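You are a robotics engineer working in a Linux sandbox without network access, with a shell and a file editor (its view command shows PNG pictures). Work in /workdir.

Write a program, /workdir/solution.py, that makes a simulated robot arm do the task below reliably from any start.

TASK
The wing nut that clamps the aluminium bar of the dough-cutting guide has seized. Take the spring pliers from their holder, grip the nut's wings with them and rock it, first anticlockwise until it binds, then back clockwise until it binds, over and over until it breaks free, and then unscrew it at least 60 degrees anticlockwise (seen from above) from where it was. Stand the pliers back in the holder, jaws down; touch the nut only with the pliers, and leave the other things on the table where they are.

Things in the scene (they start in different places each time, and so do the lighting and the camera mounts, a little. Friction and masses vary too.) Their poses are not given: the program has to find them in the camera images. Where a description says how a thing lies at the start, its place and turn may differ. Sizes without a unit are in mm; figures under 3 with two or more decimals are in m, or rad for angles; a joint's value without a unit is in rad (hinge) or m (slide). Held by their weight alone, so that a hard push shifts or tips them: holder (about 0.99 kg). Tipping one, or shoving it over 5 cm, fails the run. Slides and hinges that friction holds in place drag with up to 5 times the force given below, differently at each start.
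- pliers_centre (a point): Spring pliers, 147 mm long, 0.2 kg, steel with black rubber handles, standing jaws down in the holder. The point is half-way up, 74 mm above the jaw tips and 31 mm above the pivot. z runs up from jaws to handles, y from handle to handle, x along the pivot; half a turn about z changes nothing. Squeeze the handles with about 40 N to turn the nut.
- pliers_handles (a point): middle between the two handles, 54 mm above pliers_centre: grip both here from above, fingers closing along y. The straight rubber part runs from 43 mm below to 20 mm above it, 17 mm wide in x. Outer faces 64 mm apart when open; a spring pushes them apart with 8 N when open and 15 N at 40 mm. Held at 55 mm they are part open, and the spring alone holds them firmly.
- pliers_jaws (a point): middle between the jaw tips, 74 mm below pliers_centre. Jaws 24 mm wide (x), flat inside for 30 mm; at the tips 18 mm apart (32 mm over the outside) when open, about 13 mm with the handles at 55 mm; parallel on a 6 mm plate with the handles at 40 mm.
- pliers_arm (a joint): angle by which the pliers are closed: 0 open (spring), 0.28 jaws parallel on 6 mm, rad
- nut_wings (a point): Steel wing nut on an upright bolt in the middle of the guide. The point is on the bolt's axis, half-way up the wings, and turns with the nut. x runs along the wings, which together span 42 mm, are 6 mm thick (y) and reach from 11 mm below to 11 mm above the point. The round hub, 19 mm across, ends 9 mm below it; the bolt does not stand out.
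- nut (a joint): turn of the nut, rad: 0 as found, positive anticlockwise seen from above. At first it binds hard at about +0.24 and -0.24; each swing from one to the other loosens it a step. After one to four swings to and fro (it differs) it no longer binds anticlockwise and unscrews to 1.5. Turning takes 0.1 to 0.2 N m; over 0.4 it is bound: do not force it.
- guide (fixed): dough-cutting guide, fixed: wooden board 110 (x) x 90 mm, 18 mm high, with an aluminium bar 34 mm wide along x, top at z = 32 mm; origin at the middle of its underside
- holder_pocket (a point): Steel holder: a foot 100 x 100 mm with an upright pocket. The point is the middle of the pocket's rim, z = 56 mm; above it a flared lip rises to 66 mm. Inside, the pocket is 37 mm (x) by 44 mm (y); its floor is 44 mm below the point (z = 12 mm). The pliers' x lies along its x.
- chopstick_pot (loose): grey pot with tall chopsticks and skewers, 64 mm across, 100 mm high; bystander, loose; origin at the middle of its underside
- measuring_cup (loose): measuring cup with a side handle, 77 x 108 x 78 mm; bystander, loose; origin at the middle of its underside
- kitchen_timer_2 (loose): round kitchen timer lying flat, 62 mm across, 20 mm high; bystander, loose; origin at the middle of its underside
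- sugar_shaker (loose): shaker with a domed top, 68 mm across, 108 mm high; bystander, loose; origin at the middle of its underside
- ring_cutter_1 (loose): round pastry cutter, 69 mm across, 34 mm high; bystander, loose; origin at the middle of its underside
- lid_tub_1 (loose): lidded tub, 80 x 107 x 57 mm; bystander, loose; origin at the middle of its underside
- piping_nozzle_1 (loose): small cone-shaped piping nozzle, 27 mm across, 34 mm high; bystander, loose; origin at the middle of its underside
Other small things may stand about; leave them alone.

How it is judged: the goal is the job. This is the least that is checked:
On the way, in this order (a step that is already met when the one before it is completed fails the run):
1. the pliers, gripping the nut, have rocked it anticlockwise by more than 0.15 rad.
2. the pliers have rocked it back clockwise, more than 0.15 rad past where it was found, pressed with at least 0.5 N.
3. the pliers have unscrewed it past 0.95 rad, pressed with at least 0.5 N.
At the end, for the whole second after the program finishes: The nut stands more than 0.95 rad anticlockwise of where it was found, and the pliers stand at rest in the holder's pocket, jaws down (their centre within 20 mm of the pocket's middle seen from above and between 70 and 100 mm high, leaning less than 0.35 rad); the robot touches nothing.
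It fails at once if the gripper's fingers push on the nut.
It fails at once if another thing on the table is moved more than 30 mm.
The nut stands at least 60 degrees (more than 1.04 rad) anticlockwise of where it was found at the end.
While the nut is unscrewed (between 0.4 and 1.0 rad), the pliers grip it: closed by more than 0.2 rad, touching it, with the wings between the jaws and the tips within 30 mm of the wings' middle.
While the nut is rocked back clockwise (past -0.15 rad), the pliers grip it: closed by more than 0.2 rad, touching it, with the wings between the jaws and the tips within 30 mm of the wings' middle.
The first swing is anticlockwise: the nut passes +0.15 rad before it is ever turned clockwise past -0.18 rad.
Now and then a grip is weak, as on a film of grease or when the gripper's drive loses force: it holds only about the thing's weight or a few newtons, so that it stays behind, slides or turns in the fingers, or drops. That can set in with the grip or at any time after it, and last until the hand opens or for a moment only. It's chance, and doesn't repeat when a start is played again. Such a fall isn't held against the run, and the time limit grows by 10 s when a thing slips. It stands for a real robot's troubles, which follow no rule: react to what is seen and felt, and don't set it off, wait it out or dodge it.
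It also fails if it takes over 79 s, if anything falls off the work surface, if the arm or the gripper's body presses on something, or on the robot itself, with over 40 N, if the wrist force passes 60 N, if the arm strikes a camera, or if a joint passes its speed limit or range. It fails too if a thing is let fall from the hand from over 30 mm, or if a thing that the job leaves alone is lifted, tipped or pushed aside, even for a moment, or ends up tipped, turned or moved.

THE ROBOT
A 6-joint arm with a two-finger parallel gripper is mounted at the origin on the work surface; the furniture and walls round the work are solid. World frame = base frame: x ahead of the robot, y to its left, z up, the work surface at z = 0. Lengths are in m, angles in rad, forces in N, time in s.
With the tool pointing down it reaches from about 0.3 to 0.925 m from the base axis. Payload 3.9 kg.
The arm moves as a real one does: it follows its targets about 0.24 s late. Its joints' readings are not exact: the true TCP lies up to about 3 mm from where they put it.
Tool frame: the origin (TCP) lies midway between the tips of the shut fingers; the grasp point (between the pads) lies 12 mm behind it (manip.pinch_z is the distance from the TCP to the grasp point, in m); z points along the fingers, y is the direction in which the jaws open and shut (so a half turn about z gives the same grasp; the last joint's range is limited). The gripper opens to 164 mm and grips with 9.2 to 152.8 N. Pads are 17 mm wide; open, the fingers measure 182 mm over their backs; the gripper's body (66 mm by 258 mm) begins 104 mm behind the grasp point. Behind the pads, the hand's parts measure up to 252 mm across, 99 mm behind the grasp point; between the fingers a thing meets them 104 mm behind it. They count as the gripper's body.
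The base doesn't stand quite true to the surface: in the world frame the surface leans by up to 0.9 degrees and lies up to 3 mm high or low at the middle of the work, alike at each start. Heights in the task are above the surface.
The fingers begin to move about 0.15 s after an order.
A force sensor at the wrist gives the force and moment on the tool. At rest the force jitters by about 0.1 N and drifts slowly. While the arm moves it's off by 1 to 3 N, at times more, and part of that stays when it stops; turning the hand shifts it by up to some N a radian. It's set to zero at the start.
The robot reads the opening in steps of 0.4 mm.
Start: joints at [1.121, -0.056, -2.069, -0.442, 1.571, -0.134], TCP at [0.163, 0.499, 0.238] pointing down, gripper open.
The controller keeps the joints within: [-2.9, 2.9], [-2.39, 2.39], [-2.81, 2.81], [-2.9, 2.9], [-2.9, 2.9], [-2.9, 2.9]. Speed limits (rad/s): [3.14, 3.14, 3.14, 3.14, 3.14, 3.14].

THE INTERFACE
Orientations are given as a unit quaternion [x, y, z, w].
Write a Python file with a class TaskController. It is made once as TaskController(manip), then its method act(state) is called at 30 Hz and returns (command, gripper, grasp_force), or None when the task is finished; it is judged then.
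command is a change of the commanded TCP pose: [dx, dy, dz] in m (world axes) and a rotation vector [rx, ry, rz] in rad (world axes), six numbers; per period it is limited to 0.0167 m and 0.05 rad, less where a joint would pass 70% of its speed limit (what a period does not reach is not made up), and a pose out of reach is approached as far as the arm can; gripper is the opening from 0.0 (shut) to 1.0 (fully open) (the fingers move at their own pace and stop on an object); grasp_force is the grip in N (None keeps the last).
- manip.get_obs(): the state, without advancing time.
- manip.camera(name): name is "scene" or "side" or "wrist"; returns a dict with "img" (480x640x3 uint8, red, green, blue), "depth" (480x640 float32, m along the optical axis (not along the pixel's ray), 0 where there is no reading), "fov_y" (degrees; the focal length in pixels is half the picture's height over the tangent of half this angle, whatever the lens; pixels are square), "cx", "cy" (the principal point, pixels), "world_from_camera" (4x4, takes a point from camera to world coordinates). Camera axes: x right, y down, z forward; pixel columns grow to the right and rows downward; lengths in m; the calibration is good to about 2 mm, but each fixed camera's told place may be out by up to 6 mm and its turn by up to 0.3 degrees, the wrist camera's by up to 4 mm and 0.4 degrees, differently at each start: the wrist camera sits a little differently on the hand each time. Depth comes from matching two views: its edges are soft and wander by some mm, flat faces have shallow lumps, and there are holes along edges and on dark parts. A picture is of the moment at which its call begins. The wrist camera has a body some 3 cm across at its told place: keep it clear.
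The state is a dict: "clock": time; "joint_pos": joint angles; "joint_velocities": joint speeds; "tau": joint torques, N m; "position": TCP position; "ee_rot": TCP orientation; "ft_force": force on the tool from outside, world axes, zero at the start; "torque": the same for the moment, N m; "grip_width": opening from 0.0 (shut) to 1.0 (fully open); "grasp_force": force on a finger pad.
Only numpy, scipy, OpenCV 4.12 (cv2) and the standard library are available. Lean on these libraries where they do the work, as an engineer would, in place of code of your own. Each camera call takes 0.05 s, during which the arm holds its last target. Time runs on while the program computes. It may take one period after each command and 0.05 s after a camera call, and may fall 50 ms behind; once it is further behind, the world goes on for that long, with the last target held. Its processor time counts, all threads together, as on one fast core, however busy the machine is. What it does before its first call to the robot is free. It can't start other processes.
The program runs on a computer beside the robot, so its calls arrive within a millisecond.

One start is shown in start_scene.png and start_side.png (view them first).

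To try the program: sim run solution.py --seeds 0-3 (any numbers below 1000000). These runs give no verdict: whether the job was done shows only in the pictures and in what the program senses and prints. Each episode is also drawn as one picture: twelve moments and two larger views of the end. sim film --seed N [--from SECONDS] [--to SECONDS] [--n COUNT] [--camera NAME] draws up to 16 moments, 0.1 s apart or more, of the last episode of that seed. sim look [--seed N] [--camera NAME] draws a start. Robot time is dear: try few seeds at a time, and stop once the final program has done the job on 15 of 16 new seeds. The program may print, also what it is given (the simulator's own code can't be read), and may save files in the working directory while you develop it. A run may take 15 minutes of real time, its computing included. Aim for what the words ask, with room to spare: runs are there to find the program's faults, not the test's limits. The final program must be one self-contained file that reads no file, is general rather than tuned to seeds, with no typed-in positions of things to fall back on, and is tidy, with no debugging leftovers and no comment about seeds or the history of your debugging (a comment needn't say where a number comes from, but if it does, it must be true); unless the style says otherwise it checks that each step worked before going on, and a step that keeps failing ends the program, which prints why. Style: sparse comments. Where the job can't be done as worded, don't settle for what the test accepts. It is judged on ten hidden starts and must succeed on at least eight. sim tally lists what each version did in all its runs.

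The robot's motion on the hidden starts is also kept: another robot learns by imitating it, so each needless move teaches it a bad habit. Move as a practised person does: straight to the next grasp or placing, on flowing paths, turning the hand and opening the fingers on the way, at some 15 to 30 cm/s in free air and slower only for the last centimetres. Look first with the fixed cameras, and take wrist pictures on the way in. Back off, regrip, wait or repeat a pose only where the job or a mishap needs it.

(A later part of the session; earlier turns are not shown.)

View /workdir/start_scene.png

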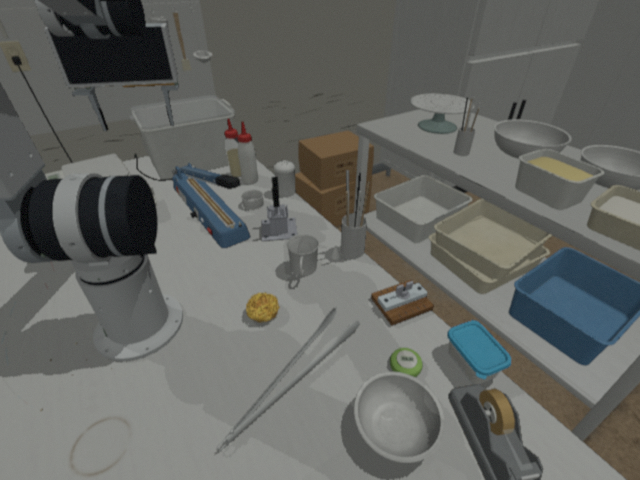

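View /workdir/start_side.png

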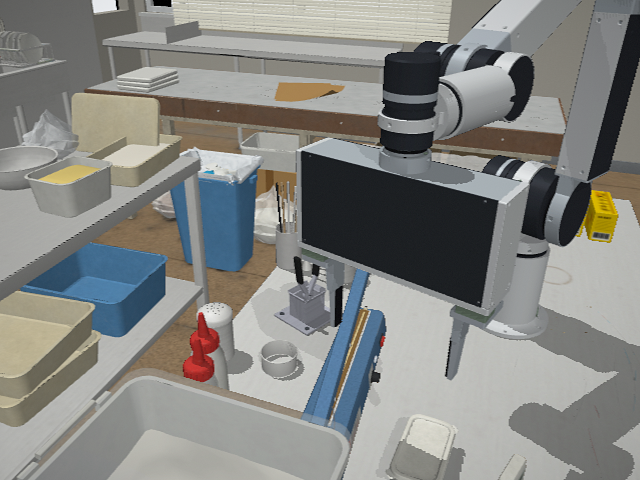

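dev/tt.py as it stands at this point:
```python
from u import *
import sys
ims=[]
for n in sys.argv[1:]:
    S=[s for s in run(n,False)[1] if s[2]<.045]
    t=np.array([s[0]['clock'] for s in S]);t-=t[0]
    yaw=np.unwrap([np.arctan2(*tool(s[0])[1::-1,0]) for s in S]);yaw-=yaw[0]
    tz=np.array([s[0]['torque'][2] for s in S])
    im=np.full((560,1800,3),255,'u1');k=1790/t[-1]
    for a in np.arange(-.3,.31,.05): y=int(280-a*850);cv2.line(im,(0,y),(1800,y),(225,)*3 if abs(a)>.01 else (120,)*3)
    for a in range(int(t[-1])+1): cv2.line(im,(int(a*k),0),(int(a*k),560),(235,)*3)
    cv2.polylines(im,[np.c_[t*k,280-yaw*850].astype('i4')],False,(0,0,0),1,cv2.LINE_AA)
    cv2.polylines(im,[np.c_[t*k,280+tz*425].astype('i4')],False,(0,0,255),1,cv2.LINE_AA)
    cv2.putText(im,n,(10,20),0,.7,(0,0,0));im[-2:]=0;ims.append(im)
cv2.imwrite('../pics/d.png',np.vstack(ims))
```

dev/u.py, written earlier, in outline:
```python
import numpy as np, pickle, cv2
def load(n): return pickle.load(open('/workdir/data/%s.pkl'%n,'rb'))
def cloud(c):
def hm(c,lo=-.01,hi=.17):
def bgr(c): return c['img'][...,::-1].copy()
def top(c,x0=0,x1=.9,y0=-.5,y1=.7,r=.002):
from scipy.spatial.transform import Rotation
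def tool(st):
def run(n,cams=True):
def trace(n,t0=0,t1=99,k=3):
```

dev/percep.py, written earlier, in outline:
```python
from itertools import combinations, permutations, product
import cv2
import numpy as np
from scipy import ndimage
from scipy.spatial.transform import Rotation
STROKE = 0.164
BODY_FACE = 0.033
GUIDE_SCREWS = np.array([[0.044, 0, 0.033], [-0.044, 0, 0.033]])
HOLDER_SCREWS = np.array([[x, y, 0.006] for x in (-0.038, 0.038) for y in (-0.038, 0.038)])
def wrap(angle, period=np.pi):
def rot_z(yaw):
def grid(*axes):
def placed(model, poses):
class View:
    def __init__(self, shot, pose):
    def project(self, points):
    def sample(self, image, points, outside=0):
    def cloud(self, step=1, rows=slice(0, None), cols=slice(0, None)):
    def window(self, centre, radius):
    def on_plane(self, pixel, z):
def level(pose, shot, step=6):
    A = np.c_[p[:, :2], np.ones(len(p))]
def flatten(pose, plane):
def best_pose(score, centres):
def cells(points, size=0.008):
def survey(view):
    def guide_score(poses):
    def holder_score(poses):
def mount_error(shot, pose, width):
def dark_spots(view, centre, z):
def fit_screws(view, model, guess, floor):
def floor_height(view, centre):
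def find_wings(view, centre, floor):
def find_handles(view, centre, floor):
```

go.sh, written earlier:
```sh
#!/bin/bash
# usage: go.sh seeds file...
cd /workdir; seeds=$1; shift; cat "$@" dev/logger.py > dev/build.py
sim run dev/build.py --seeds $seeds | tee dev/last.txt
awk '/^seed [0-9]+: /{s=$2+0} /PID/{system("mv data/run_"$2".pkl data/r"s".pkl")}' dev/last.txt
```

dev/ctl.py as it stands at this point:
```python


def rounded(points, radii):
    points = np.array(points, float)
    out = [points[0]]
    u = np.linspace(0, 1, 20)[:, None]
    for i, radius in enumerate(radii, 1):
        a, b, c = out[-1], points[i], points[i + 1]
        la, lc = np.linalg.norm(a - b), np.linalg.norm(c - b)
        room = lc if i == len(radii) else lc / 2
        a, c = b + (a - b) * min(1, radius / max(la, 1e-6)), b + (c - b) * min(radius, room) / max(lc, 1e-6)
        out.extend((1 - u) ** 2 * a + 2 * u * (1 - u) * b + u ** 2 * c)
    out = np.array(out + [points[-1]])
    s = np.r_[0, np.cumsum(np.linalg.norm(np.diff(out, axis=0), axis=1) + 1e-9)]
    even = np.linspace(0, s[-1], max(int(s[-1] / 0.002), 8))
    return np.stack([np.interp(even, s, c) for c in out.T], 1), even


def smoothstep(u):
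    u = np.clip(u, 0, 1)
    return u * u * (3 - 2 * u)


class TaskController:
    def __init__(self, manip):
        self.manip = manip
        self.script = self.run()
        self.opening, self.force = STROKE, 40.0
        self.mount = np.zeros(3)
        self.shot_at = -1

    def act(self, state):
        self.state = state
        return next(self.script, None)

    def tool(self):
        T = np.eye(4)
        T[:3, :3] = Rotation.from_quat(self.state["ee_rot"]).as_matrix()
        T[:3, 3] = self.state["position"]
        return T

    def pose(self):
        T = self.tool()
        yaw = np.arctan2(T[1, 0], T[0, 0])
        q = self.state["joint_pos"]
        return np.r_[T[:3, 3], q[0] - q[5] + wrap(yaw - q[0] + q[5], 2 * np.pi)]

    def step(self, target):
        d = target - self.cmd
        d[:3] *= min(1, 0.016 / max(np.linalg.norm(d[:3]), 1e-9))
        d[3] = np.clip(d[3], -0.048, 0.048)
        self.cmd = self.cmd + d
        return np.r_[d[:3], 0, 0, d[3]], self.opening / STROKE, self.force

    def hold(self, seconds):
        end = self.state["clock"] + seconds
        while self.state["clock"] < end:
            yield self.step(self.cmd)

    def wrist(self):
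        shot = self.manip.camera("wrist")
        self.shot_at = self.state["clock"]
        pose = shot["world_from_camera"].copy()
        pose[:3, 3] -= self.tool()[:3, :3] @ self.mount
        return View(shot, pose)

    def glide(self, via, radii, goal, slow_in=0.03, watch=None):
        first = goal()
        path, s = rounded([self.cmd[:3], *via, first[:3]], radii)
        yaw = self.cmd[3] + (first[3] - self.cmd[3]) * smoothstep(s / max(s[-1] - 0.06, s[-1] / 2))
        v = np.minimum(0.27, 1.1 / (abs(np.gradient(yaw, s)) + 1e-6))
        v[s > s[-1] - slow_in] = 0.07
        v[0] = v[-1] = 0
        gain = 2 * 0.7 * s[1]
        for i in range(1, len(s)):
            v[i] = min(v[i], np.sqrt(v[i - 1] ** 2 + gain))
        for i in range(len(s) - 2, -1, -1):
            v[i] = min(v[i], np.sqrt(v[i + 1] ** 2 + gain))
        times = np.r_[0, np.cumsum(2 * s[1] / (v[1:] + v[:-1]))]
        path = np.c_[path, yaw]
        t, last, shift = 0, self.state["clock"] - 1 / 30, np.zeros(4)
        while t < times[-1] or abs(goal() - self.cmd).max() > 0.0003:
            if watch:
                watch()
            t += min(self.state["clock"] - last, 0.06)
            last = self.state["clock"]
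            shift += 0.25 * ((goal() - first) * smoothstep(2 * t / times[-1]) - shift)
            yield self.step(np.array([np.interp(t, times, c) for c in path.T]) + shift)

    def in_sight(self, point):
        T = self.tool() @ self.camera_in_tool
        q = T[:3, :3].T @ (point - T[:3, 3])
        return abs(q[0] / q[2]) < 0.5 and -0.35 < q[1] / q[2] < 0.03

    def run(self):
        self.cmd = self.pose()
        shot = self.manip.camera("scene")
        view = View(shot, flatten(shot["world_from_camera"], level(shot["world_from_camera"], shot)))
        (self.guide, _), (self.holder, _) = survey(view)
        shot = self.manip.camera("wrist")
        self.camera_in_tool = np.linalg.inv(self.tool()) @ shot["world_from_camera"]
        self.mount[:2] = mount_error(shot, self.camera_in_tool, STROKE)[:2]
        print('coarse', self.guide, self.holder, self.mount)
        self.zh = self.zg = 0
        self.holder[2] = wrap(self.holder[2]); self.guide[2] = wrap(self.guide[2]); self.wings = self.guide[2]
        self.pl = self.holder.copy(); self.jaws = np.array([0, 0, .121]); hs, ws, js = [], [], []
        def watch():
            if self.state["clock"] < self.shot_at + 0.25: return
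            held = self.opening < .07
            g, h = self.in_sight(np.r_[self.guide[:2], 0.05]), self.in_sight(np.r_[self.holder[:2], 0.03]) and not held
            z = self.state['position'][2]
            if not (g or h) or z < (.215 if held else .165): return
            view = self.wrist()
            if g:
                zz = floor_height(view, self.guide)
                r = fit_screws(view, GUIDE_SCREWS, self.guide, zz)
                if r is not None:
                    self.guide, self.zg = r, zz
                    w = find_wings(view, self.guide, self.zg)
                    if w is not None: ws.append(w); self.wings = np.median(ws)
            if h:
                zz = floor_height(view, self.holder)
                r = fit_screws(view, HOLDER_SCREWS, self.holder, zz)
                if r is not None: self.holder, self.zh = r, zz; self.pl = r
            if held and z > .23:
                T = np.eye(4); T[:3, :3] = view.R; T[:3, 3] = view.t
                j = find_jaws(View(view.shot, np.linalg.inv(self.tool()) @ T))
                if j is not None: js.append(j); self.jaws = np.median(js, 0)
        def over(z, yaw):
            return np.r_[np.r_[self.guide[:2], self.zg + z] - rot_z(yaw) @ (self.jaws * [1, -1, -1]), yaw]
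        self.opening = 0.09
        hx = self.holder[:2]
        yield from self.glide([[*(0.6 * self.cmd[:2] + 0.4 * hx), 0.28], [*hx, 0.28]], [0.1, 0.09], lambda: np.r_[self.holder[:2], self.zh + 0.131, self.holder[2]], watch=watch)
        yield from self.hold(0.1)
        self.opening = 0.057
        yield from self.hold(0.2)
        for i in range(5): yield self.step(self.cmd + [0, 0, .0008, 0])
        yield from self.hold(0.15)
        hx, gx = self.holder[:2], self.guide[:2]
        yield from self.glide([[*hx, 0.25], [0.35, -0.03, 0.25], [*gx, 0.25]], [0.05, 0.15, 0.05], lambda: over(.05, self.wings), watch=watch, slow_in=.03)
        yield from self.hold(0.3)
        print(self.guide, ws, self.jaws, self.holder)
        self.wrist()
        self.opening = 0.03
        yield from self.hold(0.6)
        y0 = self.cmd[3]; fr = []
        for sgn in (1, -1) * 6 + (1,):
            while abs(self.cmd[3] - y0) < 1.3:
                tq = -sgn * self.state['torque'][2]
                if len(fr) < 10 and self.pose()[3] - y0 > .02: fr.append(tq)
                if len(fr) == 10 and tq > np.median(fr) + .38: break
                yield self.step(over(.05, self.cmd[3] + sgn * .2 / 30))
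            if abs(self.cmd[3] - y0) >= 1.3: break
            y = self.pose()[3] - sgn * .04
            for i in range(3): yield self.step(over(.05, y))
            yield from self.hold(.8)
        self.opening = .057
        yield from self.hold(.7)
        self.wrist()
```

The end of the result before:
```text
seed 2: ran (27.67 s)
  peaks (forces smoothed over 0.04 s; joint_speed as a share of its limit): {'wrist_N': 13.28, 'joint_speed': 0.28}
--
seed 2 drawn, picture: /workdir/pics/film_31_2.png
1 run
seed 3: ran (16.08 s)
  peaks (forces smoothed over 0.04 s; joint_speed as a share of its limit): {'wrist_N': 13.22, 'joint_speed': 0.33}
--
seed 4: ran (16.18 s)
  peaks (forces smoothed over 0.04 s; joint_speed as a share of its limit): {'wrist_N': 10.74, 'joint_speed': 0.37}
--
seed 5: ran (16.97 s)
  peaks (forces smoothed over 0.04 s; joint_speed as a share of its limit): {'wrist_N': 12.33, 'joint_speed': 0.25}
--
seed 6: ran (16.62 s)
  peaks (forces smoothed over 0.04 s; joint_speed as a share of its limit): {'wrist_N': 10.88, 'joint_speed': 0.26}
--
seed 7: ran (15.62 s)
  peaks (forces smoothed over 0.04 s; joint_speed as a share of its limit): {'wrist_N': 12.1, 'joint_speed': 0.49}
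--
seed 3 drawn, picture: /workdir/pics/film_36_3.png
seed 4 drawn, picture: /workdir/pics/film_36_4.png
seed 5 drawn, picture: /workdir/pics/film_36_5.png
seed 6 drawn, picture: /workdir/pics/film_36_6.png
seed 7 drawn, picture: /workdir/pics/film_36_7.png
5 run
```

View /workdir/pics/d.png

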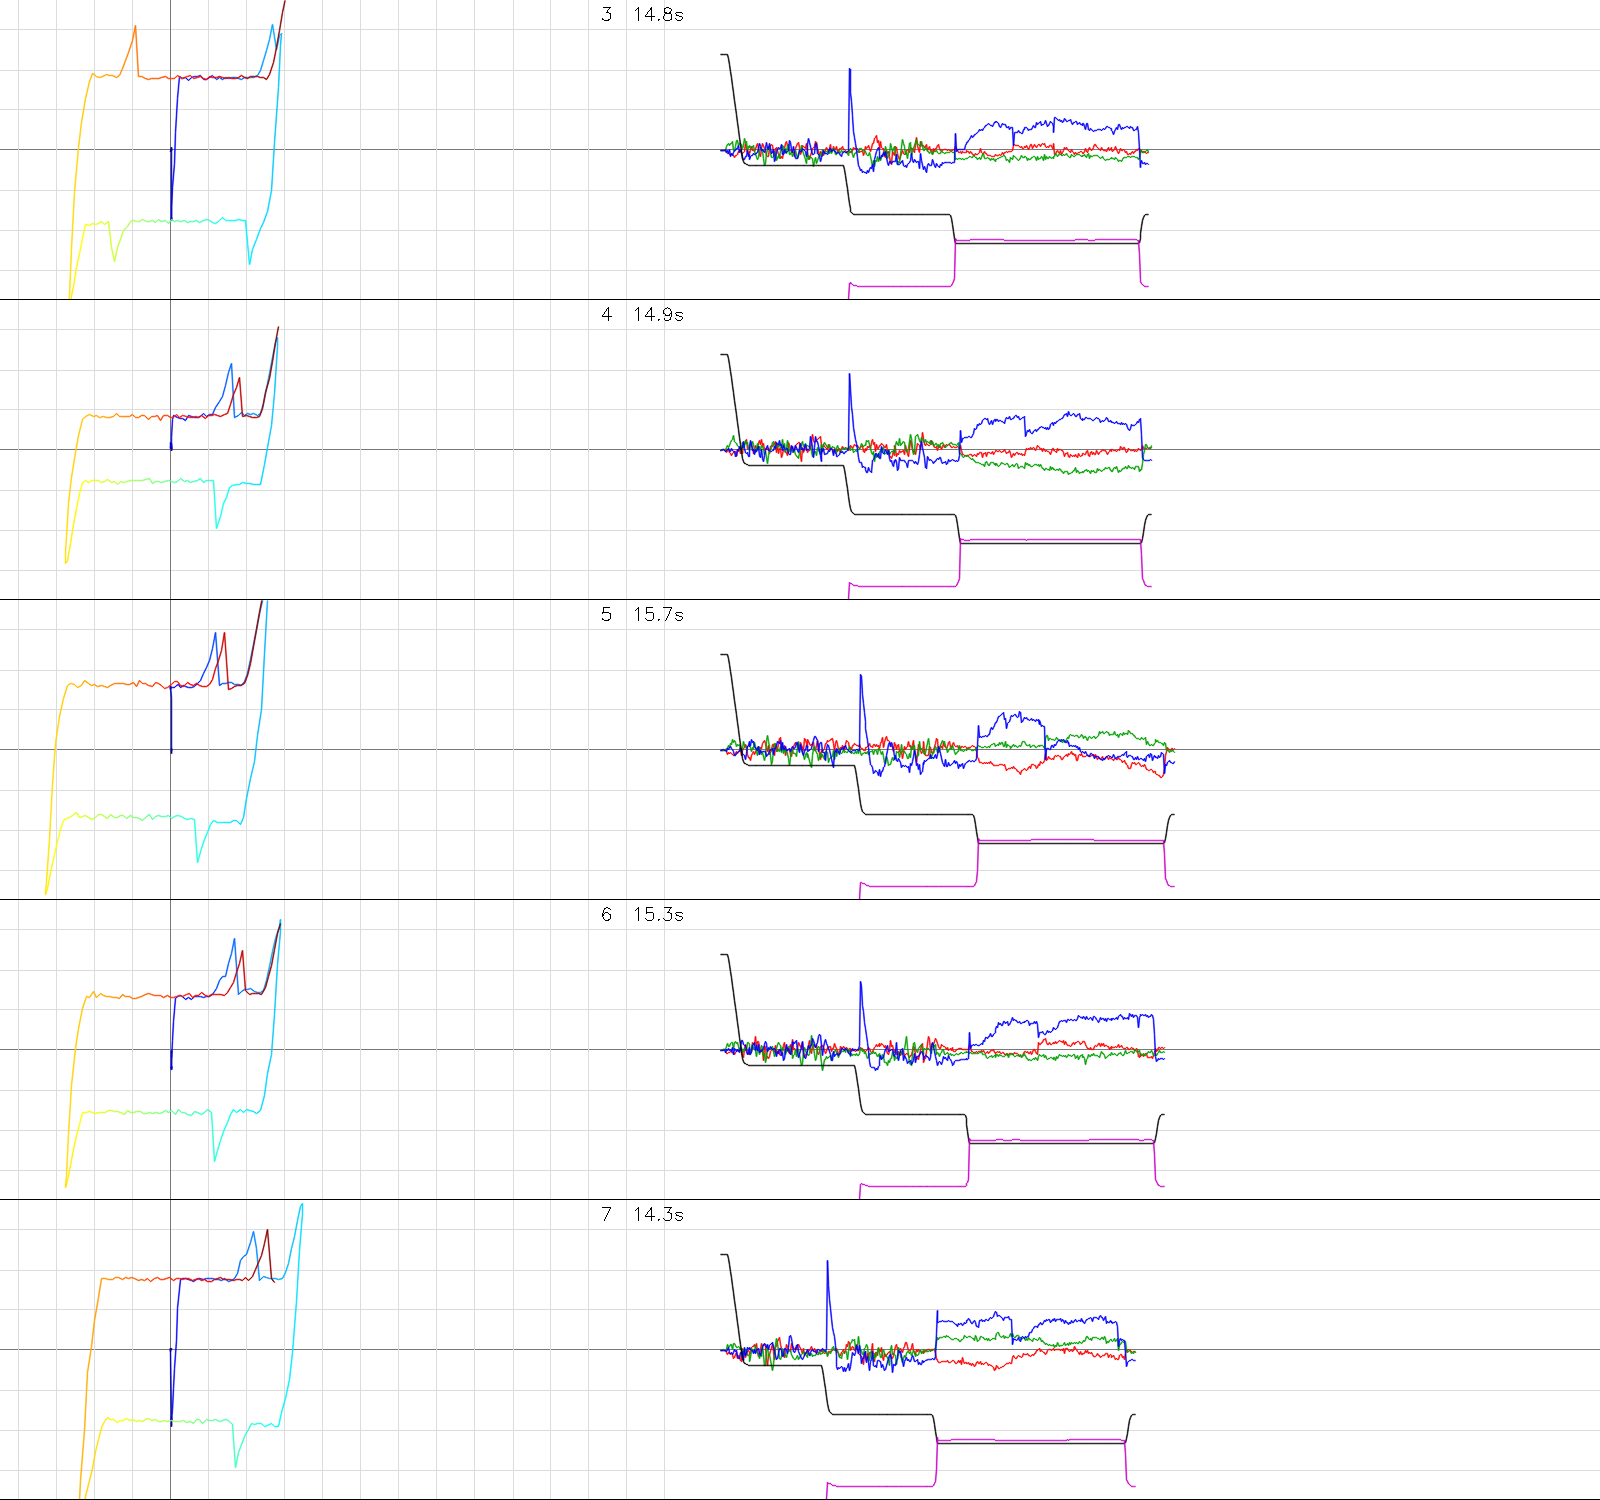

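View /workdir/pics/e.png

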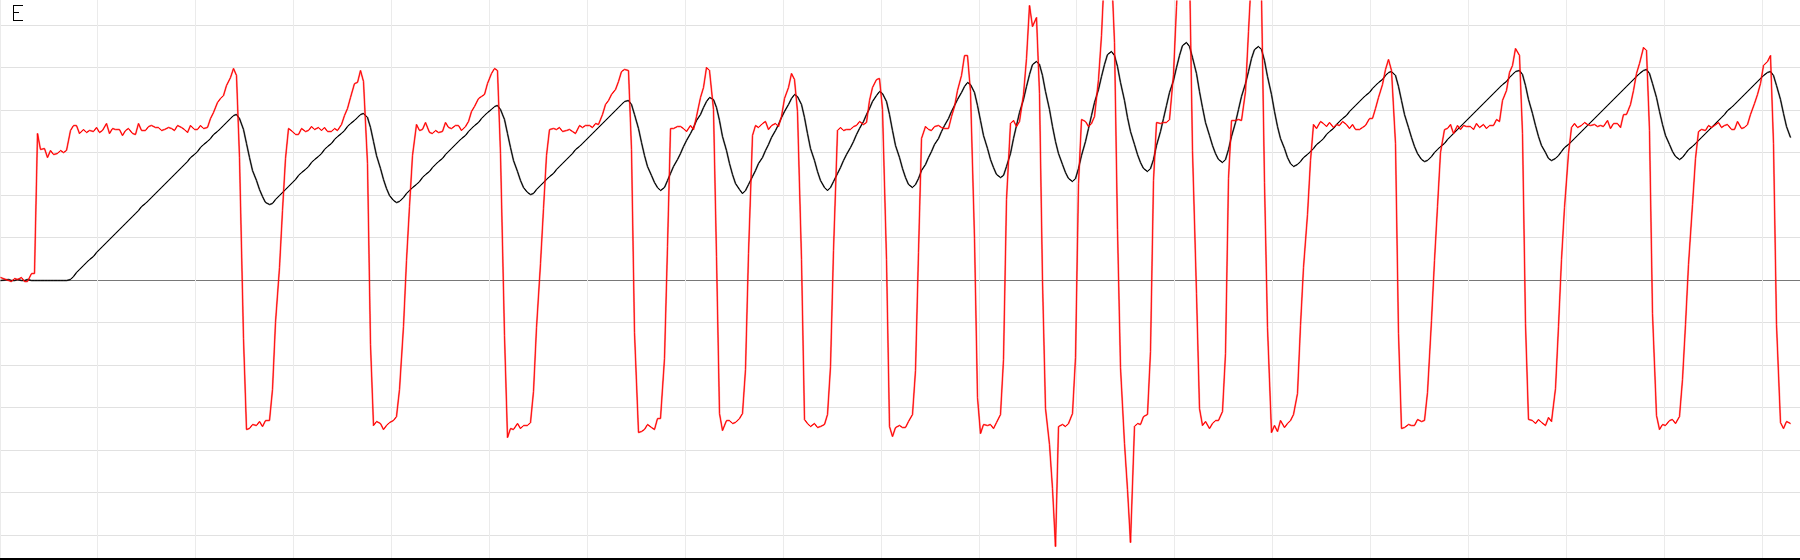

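```bash
cd /workdir/dev; grep -A4 "^seed .: ran" last.txt | grep -v -e PID -e peaks -e coarse | sed 's/np.float64(\(-*[0-9]*\....\)[0-9]*)/\1/g'; python3 - <<'E'
s=open('ctl.py').read()
s=s[:s.index('        y0 = self.cmd[3]')].replace('self.wings = np.median(ws)','self.wings = self.guide[2]')
open('ctlF.py','w').write(s+'''        y0 = self.cmd[3]; fr = []; sgn = 1; k = 0; n = 0
        combos = [(.06, .06), (.06, .3), (.15, .04), (.15, .15), (.03, .15)]
        while self.state['clock'] < 55:
            lo, lb = combos[k % 5]; k += 1
            peak = None; hist = []
            while True:
                tq = -sgn * self.state['torque'][2]; a = sgn * (self.pose()[3] - y0)
                if len(fr) < 4 and a > .015: fr.append(tq)
                e = tq - np.median(fr) if len(fr) == 4 else 0
                hist.append((e, a))
                if a > .08 and len(hist) > 3:
                    m = max(hist[-4:-1])
                    if m[0] > .1 and m[1] > .08 and e < m[0] - .1: peak = m
                if a > .4 or e > (.26 if a > .245 else .55) and a > .1: break
                lead = .15 if a < .03 else min(lo, np.clip(.03 + (.22 - a) * 1.5, .03, .2))
                yield self.step(over(.05, self.pose()[3] + sgn * lead))
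            print('%.1f sgn %d out %.2f back %.2f end %.3f peak' % (self.state['clock'], sgn, lo, lb, a), peak and np.round(peak, 3))
            if a > .4: break
            n += 1
            stay = peak is not None and n < 6
            goal = peak[1] - .1 if stay else .1
            while sgn * (self.pose()[3] - y0) > goal + lb * .25:
                yield self.step(over(.05, self.pose()[3] - sgn * lb))
            if not stay: sgn = -sgn; n = 0
        self.opening = .057
        yield from self.hold(.5)
''')
E
./go.sh 4-5 dev/percep.py dev/ctlF.py | grep -v np.fl; python3 tt.py 4 5
```

View /workdir/pics/d.png

```text
seed 3: ran (16.08 s)
  printed:
--
seed 4: ran (16.18 s)
  printed:
--
seed 5: ran (16.97 s)
  printed:
--
seed 6: ran (16.62 s)
  printed:
--
seed 7: ran (15.62 s)
  printed:
seed 4: ran (49.52 s)
  peaks (forces smoothed over 0.04 s; joint_speed as a share of its limit): {'wrist_N': 10.74, 'joint_speed': 0.38}
  printed:
    PID 1954
    coarse [0.5038 0.2056 2.9018] [ 0.437  -0.1735  0.4906] [0.0004 0.0013 0.    ]
    9.8 sgn 1 out 0.06 back 0.06 end 0.279 peak [0.267 0.168]
    12.2 sgn 1 out 0.06 back 0.30 end 0.282 peak [0.241 0.195]
    13.4 sgn 1 out 0.15 back 0.04 end 0.283 peak [0.248 0.232]
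    15.3 sgn 1 out 0.15 back 0.15 end 0.282 peak [0.28  0.231]
    17.4 sgn 1 out 0.03 back 0.15 end 0.283 peak [0.164 0.245]
    18.8 sgn 1 out 0.06 back 0.06 end 0.278 peak None
    21.0 sgn -1 out 0.06 back 0.30 end 0.259 peak [0.198 0.171]
    22.1 sgn -1 out 0.15 back 0.04 end 0.259 peak [0.183 0.212]
    23.8 sgn -1 out 0.15 back 0.15 end 0.257 peak [0.301 0.216]
    25.8 sgn -1 out 0.03 back 0.15 end 0.257 peak [0.197 0.225]
    27.1 sgn -1 out 0.06 back 0.06 end 0.254 peak None
    29.4 sgn 1 out 0.06 back 0.30 end 0.281 peak [0.216 0.196]
    30.7 sgn 1 out 0.15 back 0.04 end 0.284 peak [0.117 0.239]
    32.5 sgn 1 out 0.15 back 0.15 end 0.282 peak [0.224 0.234]
    34.7 sgn 1 out 0.03 back 0.15 end 0.281 peak [0.198 0.255]
    36.1 sgn 1 out 0.06 back 0.06 end 0.277 peak None
    38.2 sgn -1 out 0.06 back 0.30 end 0.257 peak [0.208 0.18 ]
    39.4 sgn -1 out 0.15 back 0.04 end 0.259 peak [0.293 0.224]
    41.0 sgn -1 out 0.15 back 0.15 end 0.259 peak [0.291 0.224]
    43.0 sgn -1 out 0.03 back 0.15 end 0.261 peak [0.178 0.232]
    44.4 sgn -1 out 0.06 back 0.06 end 0.260 peak None
    47.7 sgn 1 out 0.06 back 0.30 end 0.402 peak None
seed 5: ran (43.53 s)
  peaks (forces smoothed over 0.04 s; joint_speed as a share of its limit): {'wrist_N': 20.71, 'joint_speed': 0.37}
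  printed:
    PID 1955
    coarse [0.4257 0.2142 0.9592] [ 0.489  -0.231   2.8138] [0.0021 0.0026 0.    ]
    10.1 sgn 1 out 0.06 back 0.06 end 0.245 peak [0.261 0.13 ]
    12.2 sgn 1 out 0.06 back 0.30 end 0.248 peak [0.239 0.149]
    13.4 sgn 1 out 0.15 back 0.04 end 0.247 peak [0.269 0.194]
    15.0 sgn 1 out 0.15 back 0.15 end 0.246 peak [0.318 0.195]
    17.1 sgn 1 out 0.03 back 0.15 end 0.248 peak [0.144 0.207]
    18.5 sgn 1 out 0.06 back 0.06 end 0.246 peak None
    20.9 sgn -1 out 0.06 back 0.30 end 0.309 peak [0.202 0.223]
    22.4 sgn -1 out 0.15 back 0.04 end 0.312 peak [0.191 0.278]
    24.4 sgn -1 out 0.15 back 0.15 end 0.315 peak [0.239 0.284]
    26.2 sgn -1 out 0.03 back 0.15 end 0.304 peak None
    27.9 sgn 1 out 0.06 back 0.06 end 0.246 peak [0.194 0.155]
    29.9 sgn 1 out 0.06 back 0.30 end 0.248 peak [0.232 0.164]
    30.9 sgn 1 out 0.15 back 0.04 end 0.246 peak None
    33.3 sgn -1 out 0.15 back 0.15 end 0.314 peak [0.337 0.208]
    36.0 sgn -1 out 0.03 back 0.15 end 0.314 peak [0.205 0.252]
    37.7 sgn -1 out 0.06 back 0.06 end 0.310 peak [0.232 0.283]
    39.3 sgn -1 out 0.06 back 0.30 end 0.300 peak None
    41.7 sgn 1 out 0.15 back 0.04 end 0.403 peak None
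seed 4 drawn, picture: /workdir/pics/film_38_4.png
seed 5 drawn, picture: /workdir/pics/film_38_5.png
2 run
```

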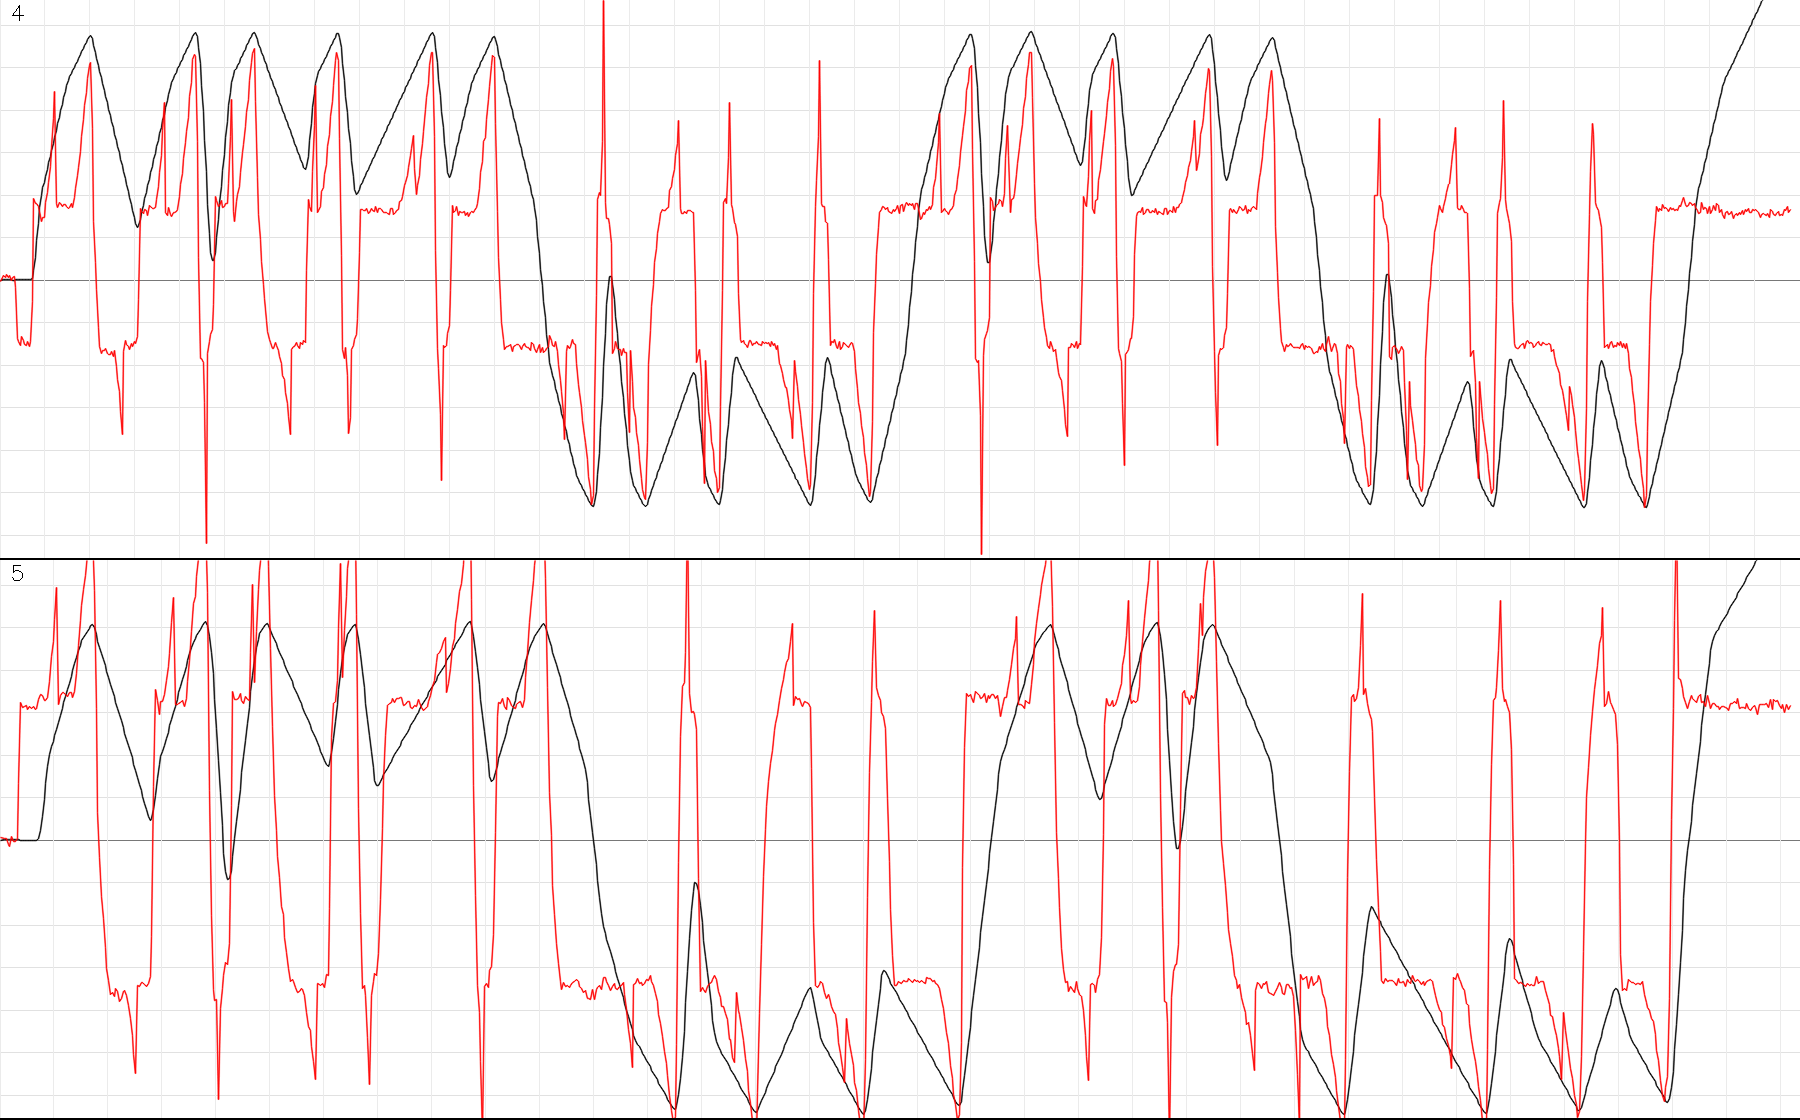

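```bash
cd /workdir/dev; python3 - <<'E'
s=open('ctl.py').read()
s=s[:s.index('        y0 = self.cmd[3]')].replace('self.wings = np.median(ws)','self.wings = self.guide[2]').replace("print(self.guide, ws,","print(self.guide, np.array(ws) - self.guide[2],")
open('ctlG.py','w').write(s+'''        y0 = self.cmd[3]; fr = []; sgn = 1; k = 0
        while self.state['clock'] < 48:
            peak = None; hist = []
            while True:
                tq = -sgn * self.state['torque'][2]; a = sgn * (self.pose()[3] - y0)
                if len(fr) < 4 and a > .015: fr.append(tq)
                e = tq - np.median(fr) if len(fr) == 4 else 0
                hist.append((e, a))
                if a > .08 and len(hist) > 3:
                    m = max(hist[-4:-1])
                    if m[0] > .1 and m[1] > .08 and e < m[0] - .1: peak = m
                if a > .4 or e > (.27 if k == 0 else .16 if a > .245 else .45) and a > .1: break
                lead = np.clip(.05 + (.08 - a) * 1.3, .05, .4) if k else np.clip(.035 + .08 - a, .035, .08)
                if a > .3: lead = .1
                yield self.step(over(.05, self.pose()[3] + sgn * lead))
            print('%.1f sgn %d end %.3f peak' % (self.state['clock'], sgn, a), peak and np.round(peak, 3))
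            if a > .4: break
            if k == 0: y0 += a - .272
            sgn = -sgn; k += 1
        self.opening = .057
        yield from self.hold(.5)
''')
E
./go.sh 1-3 dev/percep.py dev/ctlG.py; python3 tt.py 1 2 3
```

View /workdir/pics/d.png

```text
seed 1: ran (22.9 s)
  peaks (forces smoothed over 0.04 s; joint_speed as a share of its limit): {'wrist_N': 14.78, 'joint_speed': 0.41}
  printed:
    PID 2024
    coarse [ 0.4915 -0.3039  2.9678] [ 0.46   0.076 -0.143] [-0.0021 -0.0015  0.    ]
    [ 0.497  -0.3002 -0.1494] [ 0.001   0.0183  0.0271 -0.0338] [-0.0008 -0.0007  0.1216] [0.46   0.0874 0.0424]
    9.6 sgn 1 end 0.280 peak [0.131 0.143]
    11.0 sgn -1 end 0.259 peak [0.214 0.21 ]
    12.4 sgn 1 end 0.261 peak [0.218 0.165]
    13.7 sgn -1 end 0.259 peak None
    15.1 sgn 1 end 0.259 peak [0.225 0.215]
    16.5 sgn -1 end 0.259 peak [0.194 0.164]
    17.8 sgn 1 end 0.260 peak None
    19.2 sgn -1 end 0.259 peak None
    21.1 sgn 1 end 0.404 peak None
seed 2: ran (32.0 s)
  peaks (forces smoothed over 0.04 s; joint_speed as a share of its limit): {'wrist_N': 13.28, 'joint_speed': 0.41}
  printed:
    PID 2025
    coarse [0.4832 0.0769 2.1824] [ 0.4495 -0.1745  2.4442] [-0.0034  0.0018  0.    ]
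    [ 0.4925  0.0785 -0.9815] [-0.0316  0.033   0.0245 -0.0146  0.0072] [-0.0002 -0.0009  0.1213] [ 0.454  -0.1794 -0.6659]
    10.0 sgn 1 end 0.285 peak [0.243 0.227]
    11.4 sgn -1 end 0.267 peak [0.124 0.177]
    12.8 sgn 1 end 0.262 peak [0.242 0.172]
    14.2 sgn -1 end 0.267 peak None
    15.7 sgn 1 end 0.262 peak [0.24  0.214]
    17.1 sgn -1 end 0.270 peak [0.104 0.179]
    18.5 sgn 1 end 0.256 peak [0.164 0.13 ]
    19.9 sgn -1 end 0.271 peak [0.124 0.219]
    21.3 sgn 1 end 0.255 peak [0.253 0.165]
    22.6 sgn -1 end 0.265 peak None
    24.0 sgn 1 end 0.257 peak [0.215 0.215]
    25.4 sgn -1 end 0.270 peak [0.133 0.18 ]
    26.8 sgn 1 end 0.257 peak None
    28.2 sgn -1 end 0.270 peak [0.182 0.218]
    30.2 sgn 1 end 0.401 peak None
seed 3: ran (32.22 s)
  peaks (forces smoothed over 0.04 s; joint_speed as a share of its limit): {'wrist_N': 13.22, 'joint_speed': 0.41}
  printed:
    PID 2026
    coarse [0.429  0.2078 0.    ] [ 0.4385 -0.144   0.5236] [-0.0005  0.0015  0.    ]
    [0.4343 0.2119 0.0279] [0.0184 0.0014 0.0104 0.0416 0.0564 0.0483 0.0135] [-0.0003 -0.0001  0.1203] [ 0.439  -0.1461  0.4653]
    10.4 sgn 1 end 0.306 peak [0.226 0.28 ]
    11.8 sgn -1 end 0.266 peak [0.192 0.203]
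    13.2 sgn 1 end 0.265 peak [0.246 0.169]
    14.6 sgn -1 end 0.265 peak [0.137 0.138]
    16.0 sgn 1 end 0.265 peak [0.227 0.214]
    17.4 sgn -1 end 0.265 peak [0.228 0.175]
    18.8 sgn 1 end 0.265 peak [0.171 0.138]
    20.2 sgn -1 end 0.265 peak [0.245 0.22 ]
    21.6 sgn 1 end 0.265 peak [0.224 0.176]
    23.0 sgn -1 end 0.265 peak [0.123 0.131]
    24.4 sgn 1 end 0.265 peak [0.216 0.214]
    25.8 sgn -1 end 0.266 peak [0.235 0.169]
    27.2 sgn 1 end 0.265 peak [0.119 0.137]
    28.5 sgn -1 end 0.246 peak None
    30.4 sgn 1 end 0.412 peak None
seed 1 drawn, picture: /workdir/pics/film_41_1.png
seed 2 drawn, picture: /workdir/pics/film_41_2.png
seed 3 drawn, picture: /workdir/pics/film_41_3.png
3 run
```

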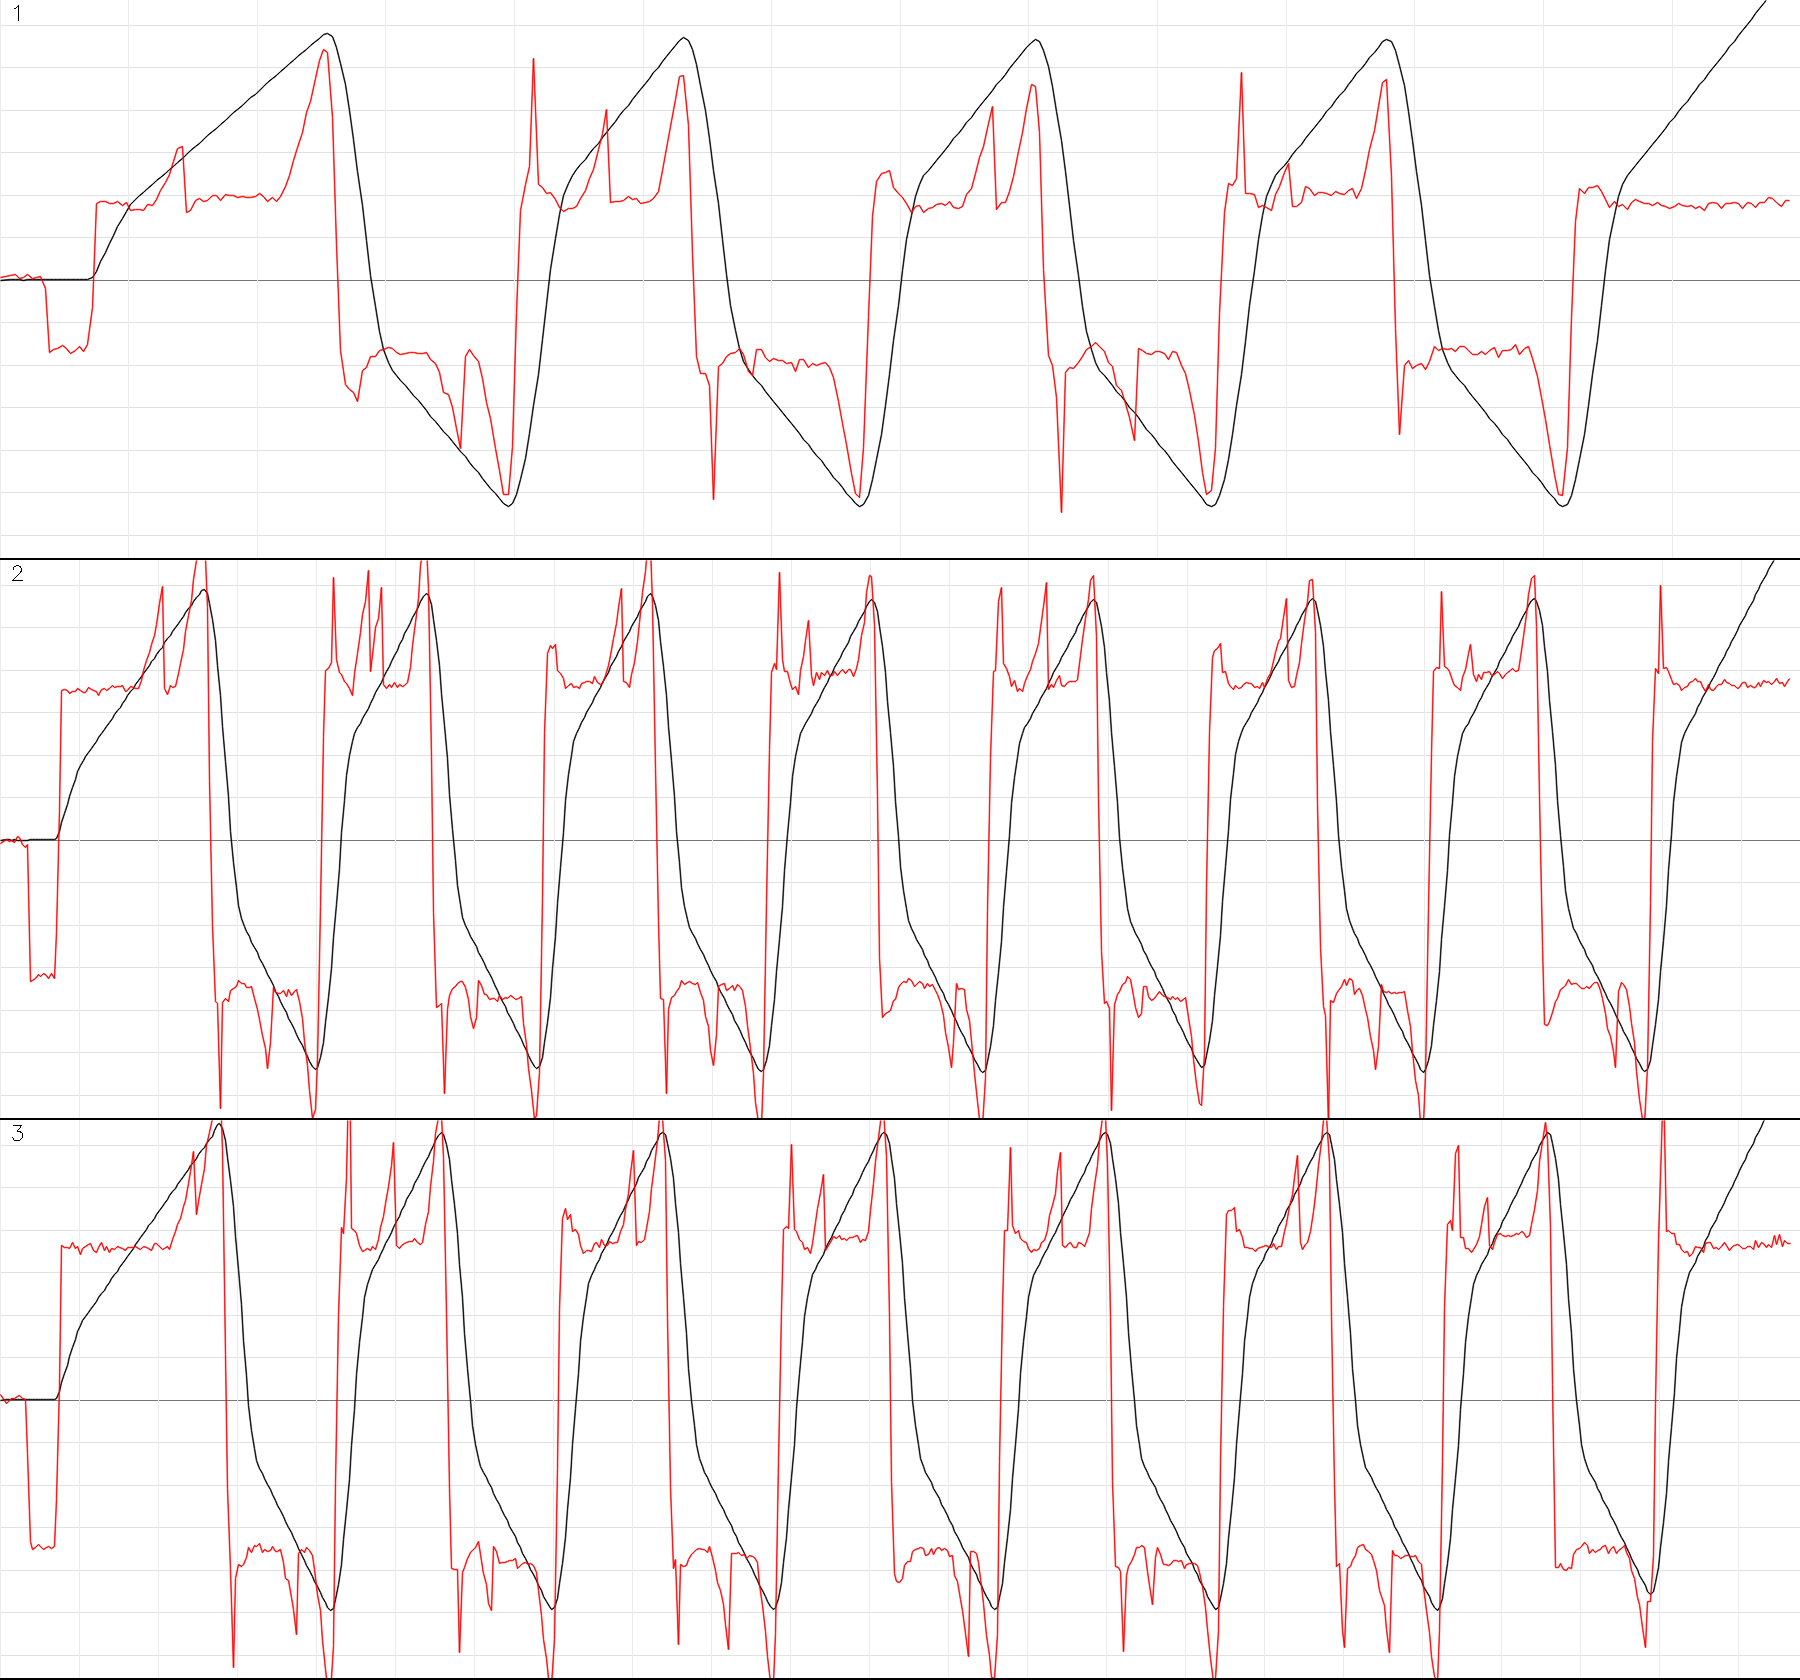

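```bash
cd /workdir/dev; cat > t4.py <<'E'
from u import *
from percep import *
for n in range(8):
    out=[]
    for nm,st,c in run(n)[0]:
        if nm!='wrist' or st['clock']<.5: continue
        P,ok=cloud(c); T=tool(st); Q=(P-T[:3,3])@T[:3,:3]
        m=ok&(np.hypot(P[...,0]-.53,P[...,1]+.03)<.08)&(P[...,2]>.17)&(Q[...,2]>0.012)&(np.hypot(Q[...,0],Q[...,1])>.06)
        if m.sum()>100: out.append(P[m])
    if out: p=np.vstack(out); print(n,len(out),np.percentile(p,[.2,99.8,100],axis=0).round(3).tolist())
ims=[]
for i in range(12):
    c=load('s%d'%i)['scene'];v=View(c,flatten(c['world_from_camera'],level(c['world_from_camera'],c)))
    (g,_),(h,_)=survey(v)
    P=v.cloud(); d=v.depth; smooth=cv2.morphologyEx(d,cv2.MORPH_GRADIENT,np.ones((3,3)))<.025
    p=P[smooth&(P[...,2]>.04)&(P[...,2]<.21)]
    p=p[(np.linalg.norm(p[:,:2]-h[:2],axis=1)>.06)&(np.linalg.norm(p[:,:2]-g[:2],axis=1)>.06)]
    im=np.full((250,450,3),255,'u1');px=lambda q:(int((.5-q[1])*500),int((.7-q[0])*500))
    for q in p[np.argsort(p[:,2])]: cv2.circle(im,px(q),1,(0,0,255) if q[2]>.088 else (180,180,180),-1)
    cv2.circle(im,px(g),5,(0,120,255),-1);cv2.circle(im,px(h),5,(255,0,0),-1);im[0]=0;im[:,0]=0;ims.append(im)
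cv2.imwrite('../pics/d.png',np.vstack([np.hstack(ims[k:k+4]) for k in (0,4,8)]))
E
python3 t4.py
```

View /workdir/pics/d.png

```text
0 9 [[0.485, -0.084, 0.17], [0.552, 0.006, 0.243], [0.563, 0.024, 0.266]]
1 6 [[0.507, -0.076, 0.17], [0.564, -0.006, 0.23], [0.566, 0.006, 0.234]]
2 9 [[0.504, -0.074, 0.17], [0.573, -0.013, 0.231], [0.582, 0.037, 0.257]]
3 7 [[0.501, -0.069, 0.17], [0.566, -0.012, 0.231], [0.573, -0.005, 0.231]]
4 7 [[0.5, -0.102, 0.17], [0.556, -0.034, 0.227], [0.559, -0.032, 0.227]]
5 8 [[0.47, -0.096, 0.17], [0.56, -0.015, 0.237], [0.562, -0.003, 0.263]]
6 9 [[0.476, -0.073, 0.17], [0.567, 0.008, 0.232], [0.573, 0.021, 0.233]]
7 7 [[0.499, -0.068, 0.17], [0.543, -0.014, 0.21], [0.547, -0.013, 0.21]]
```

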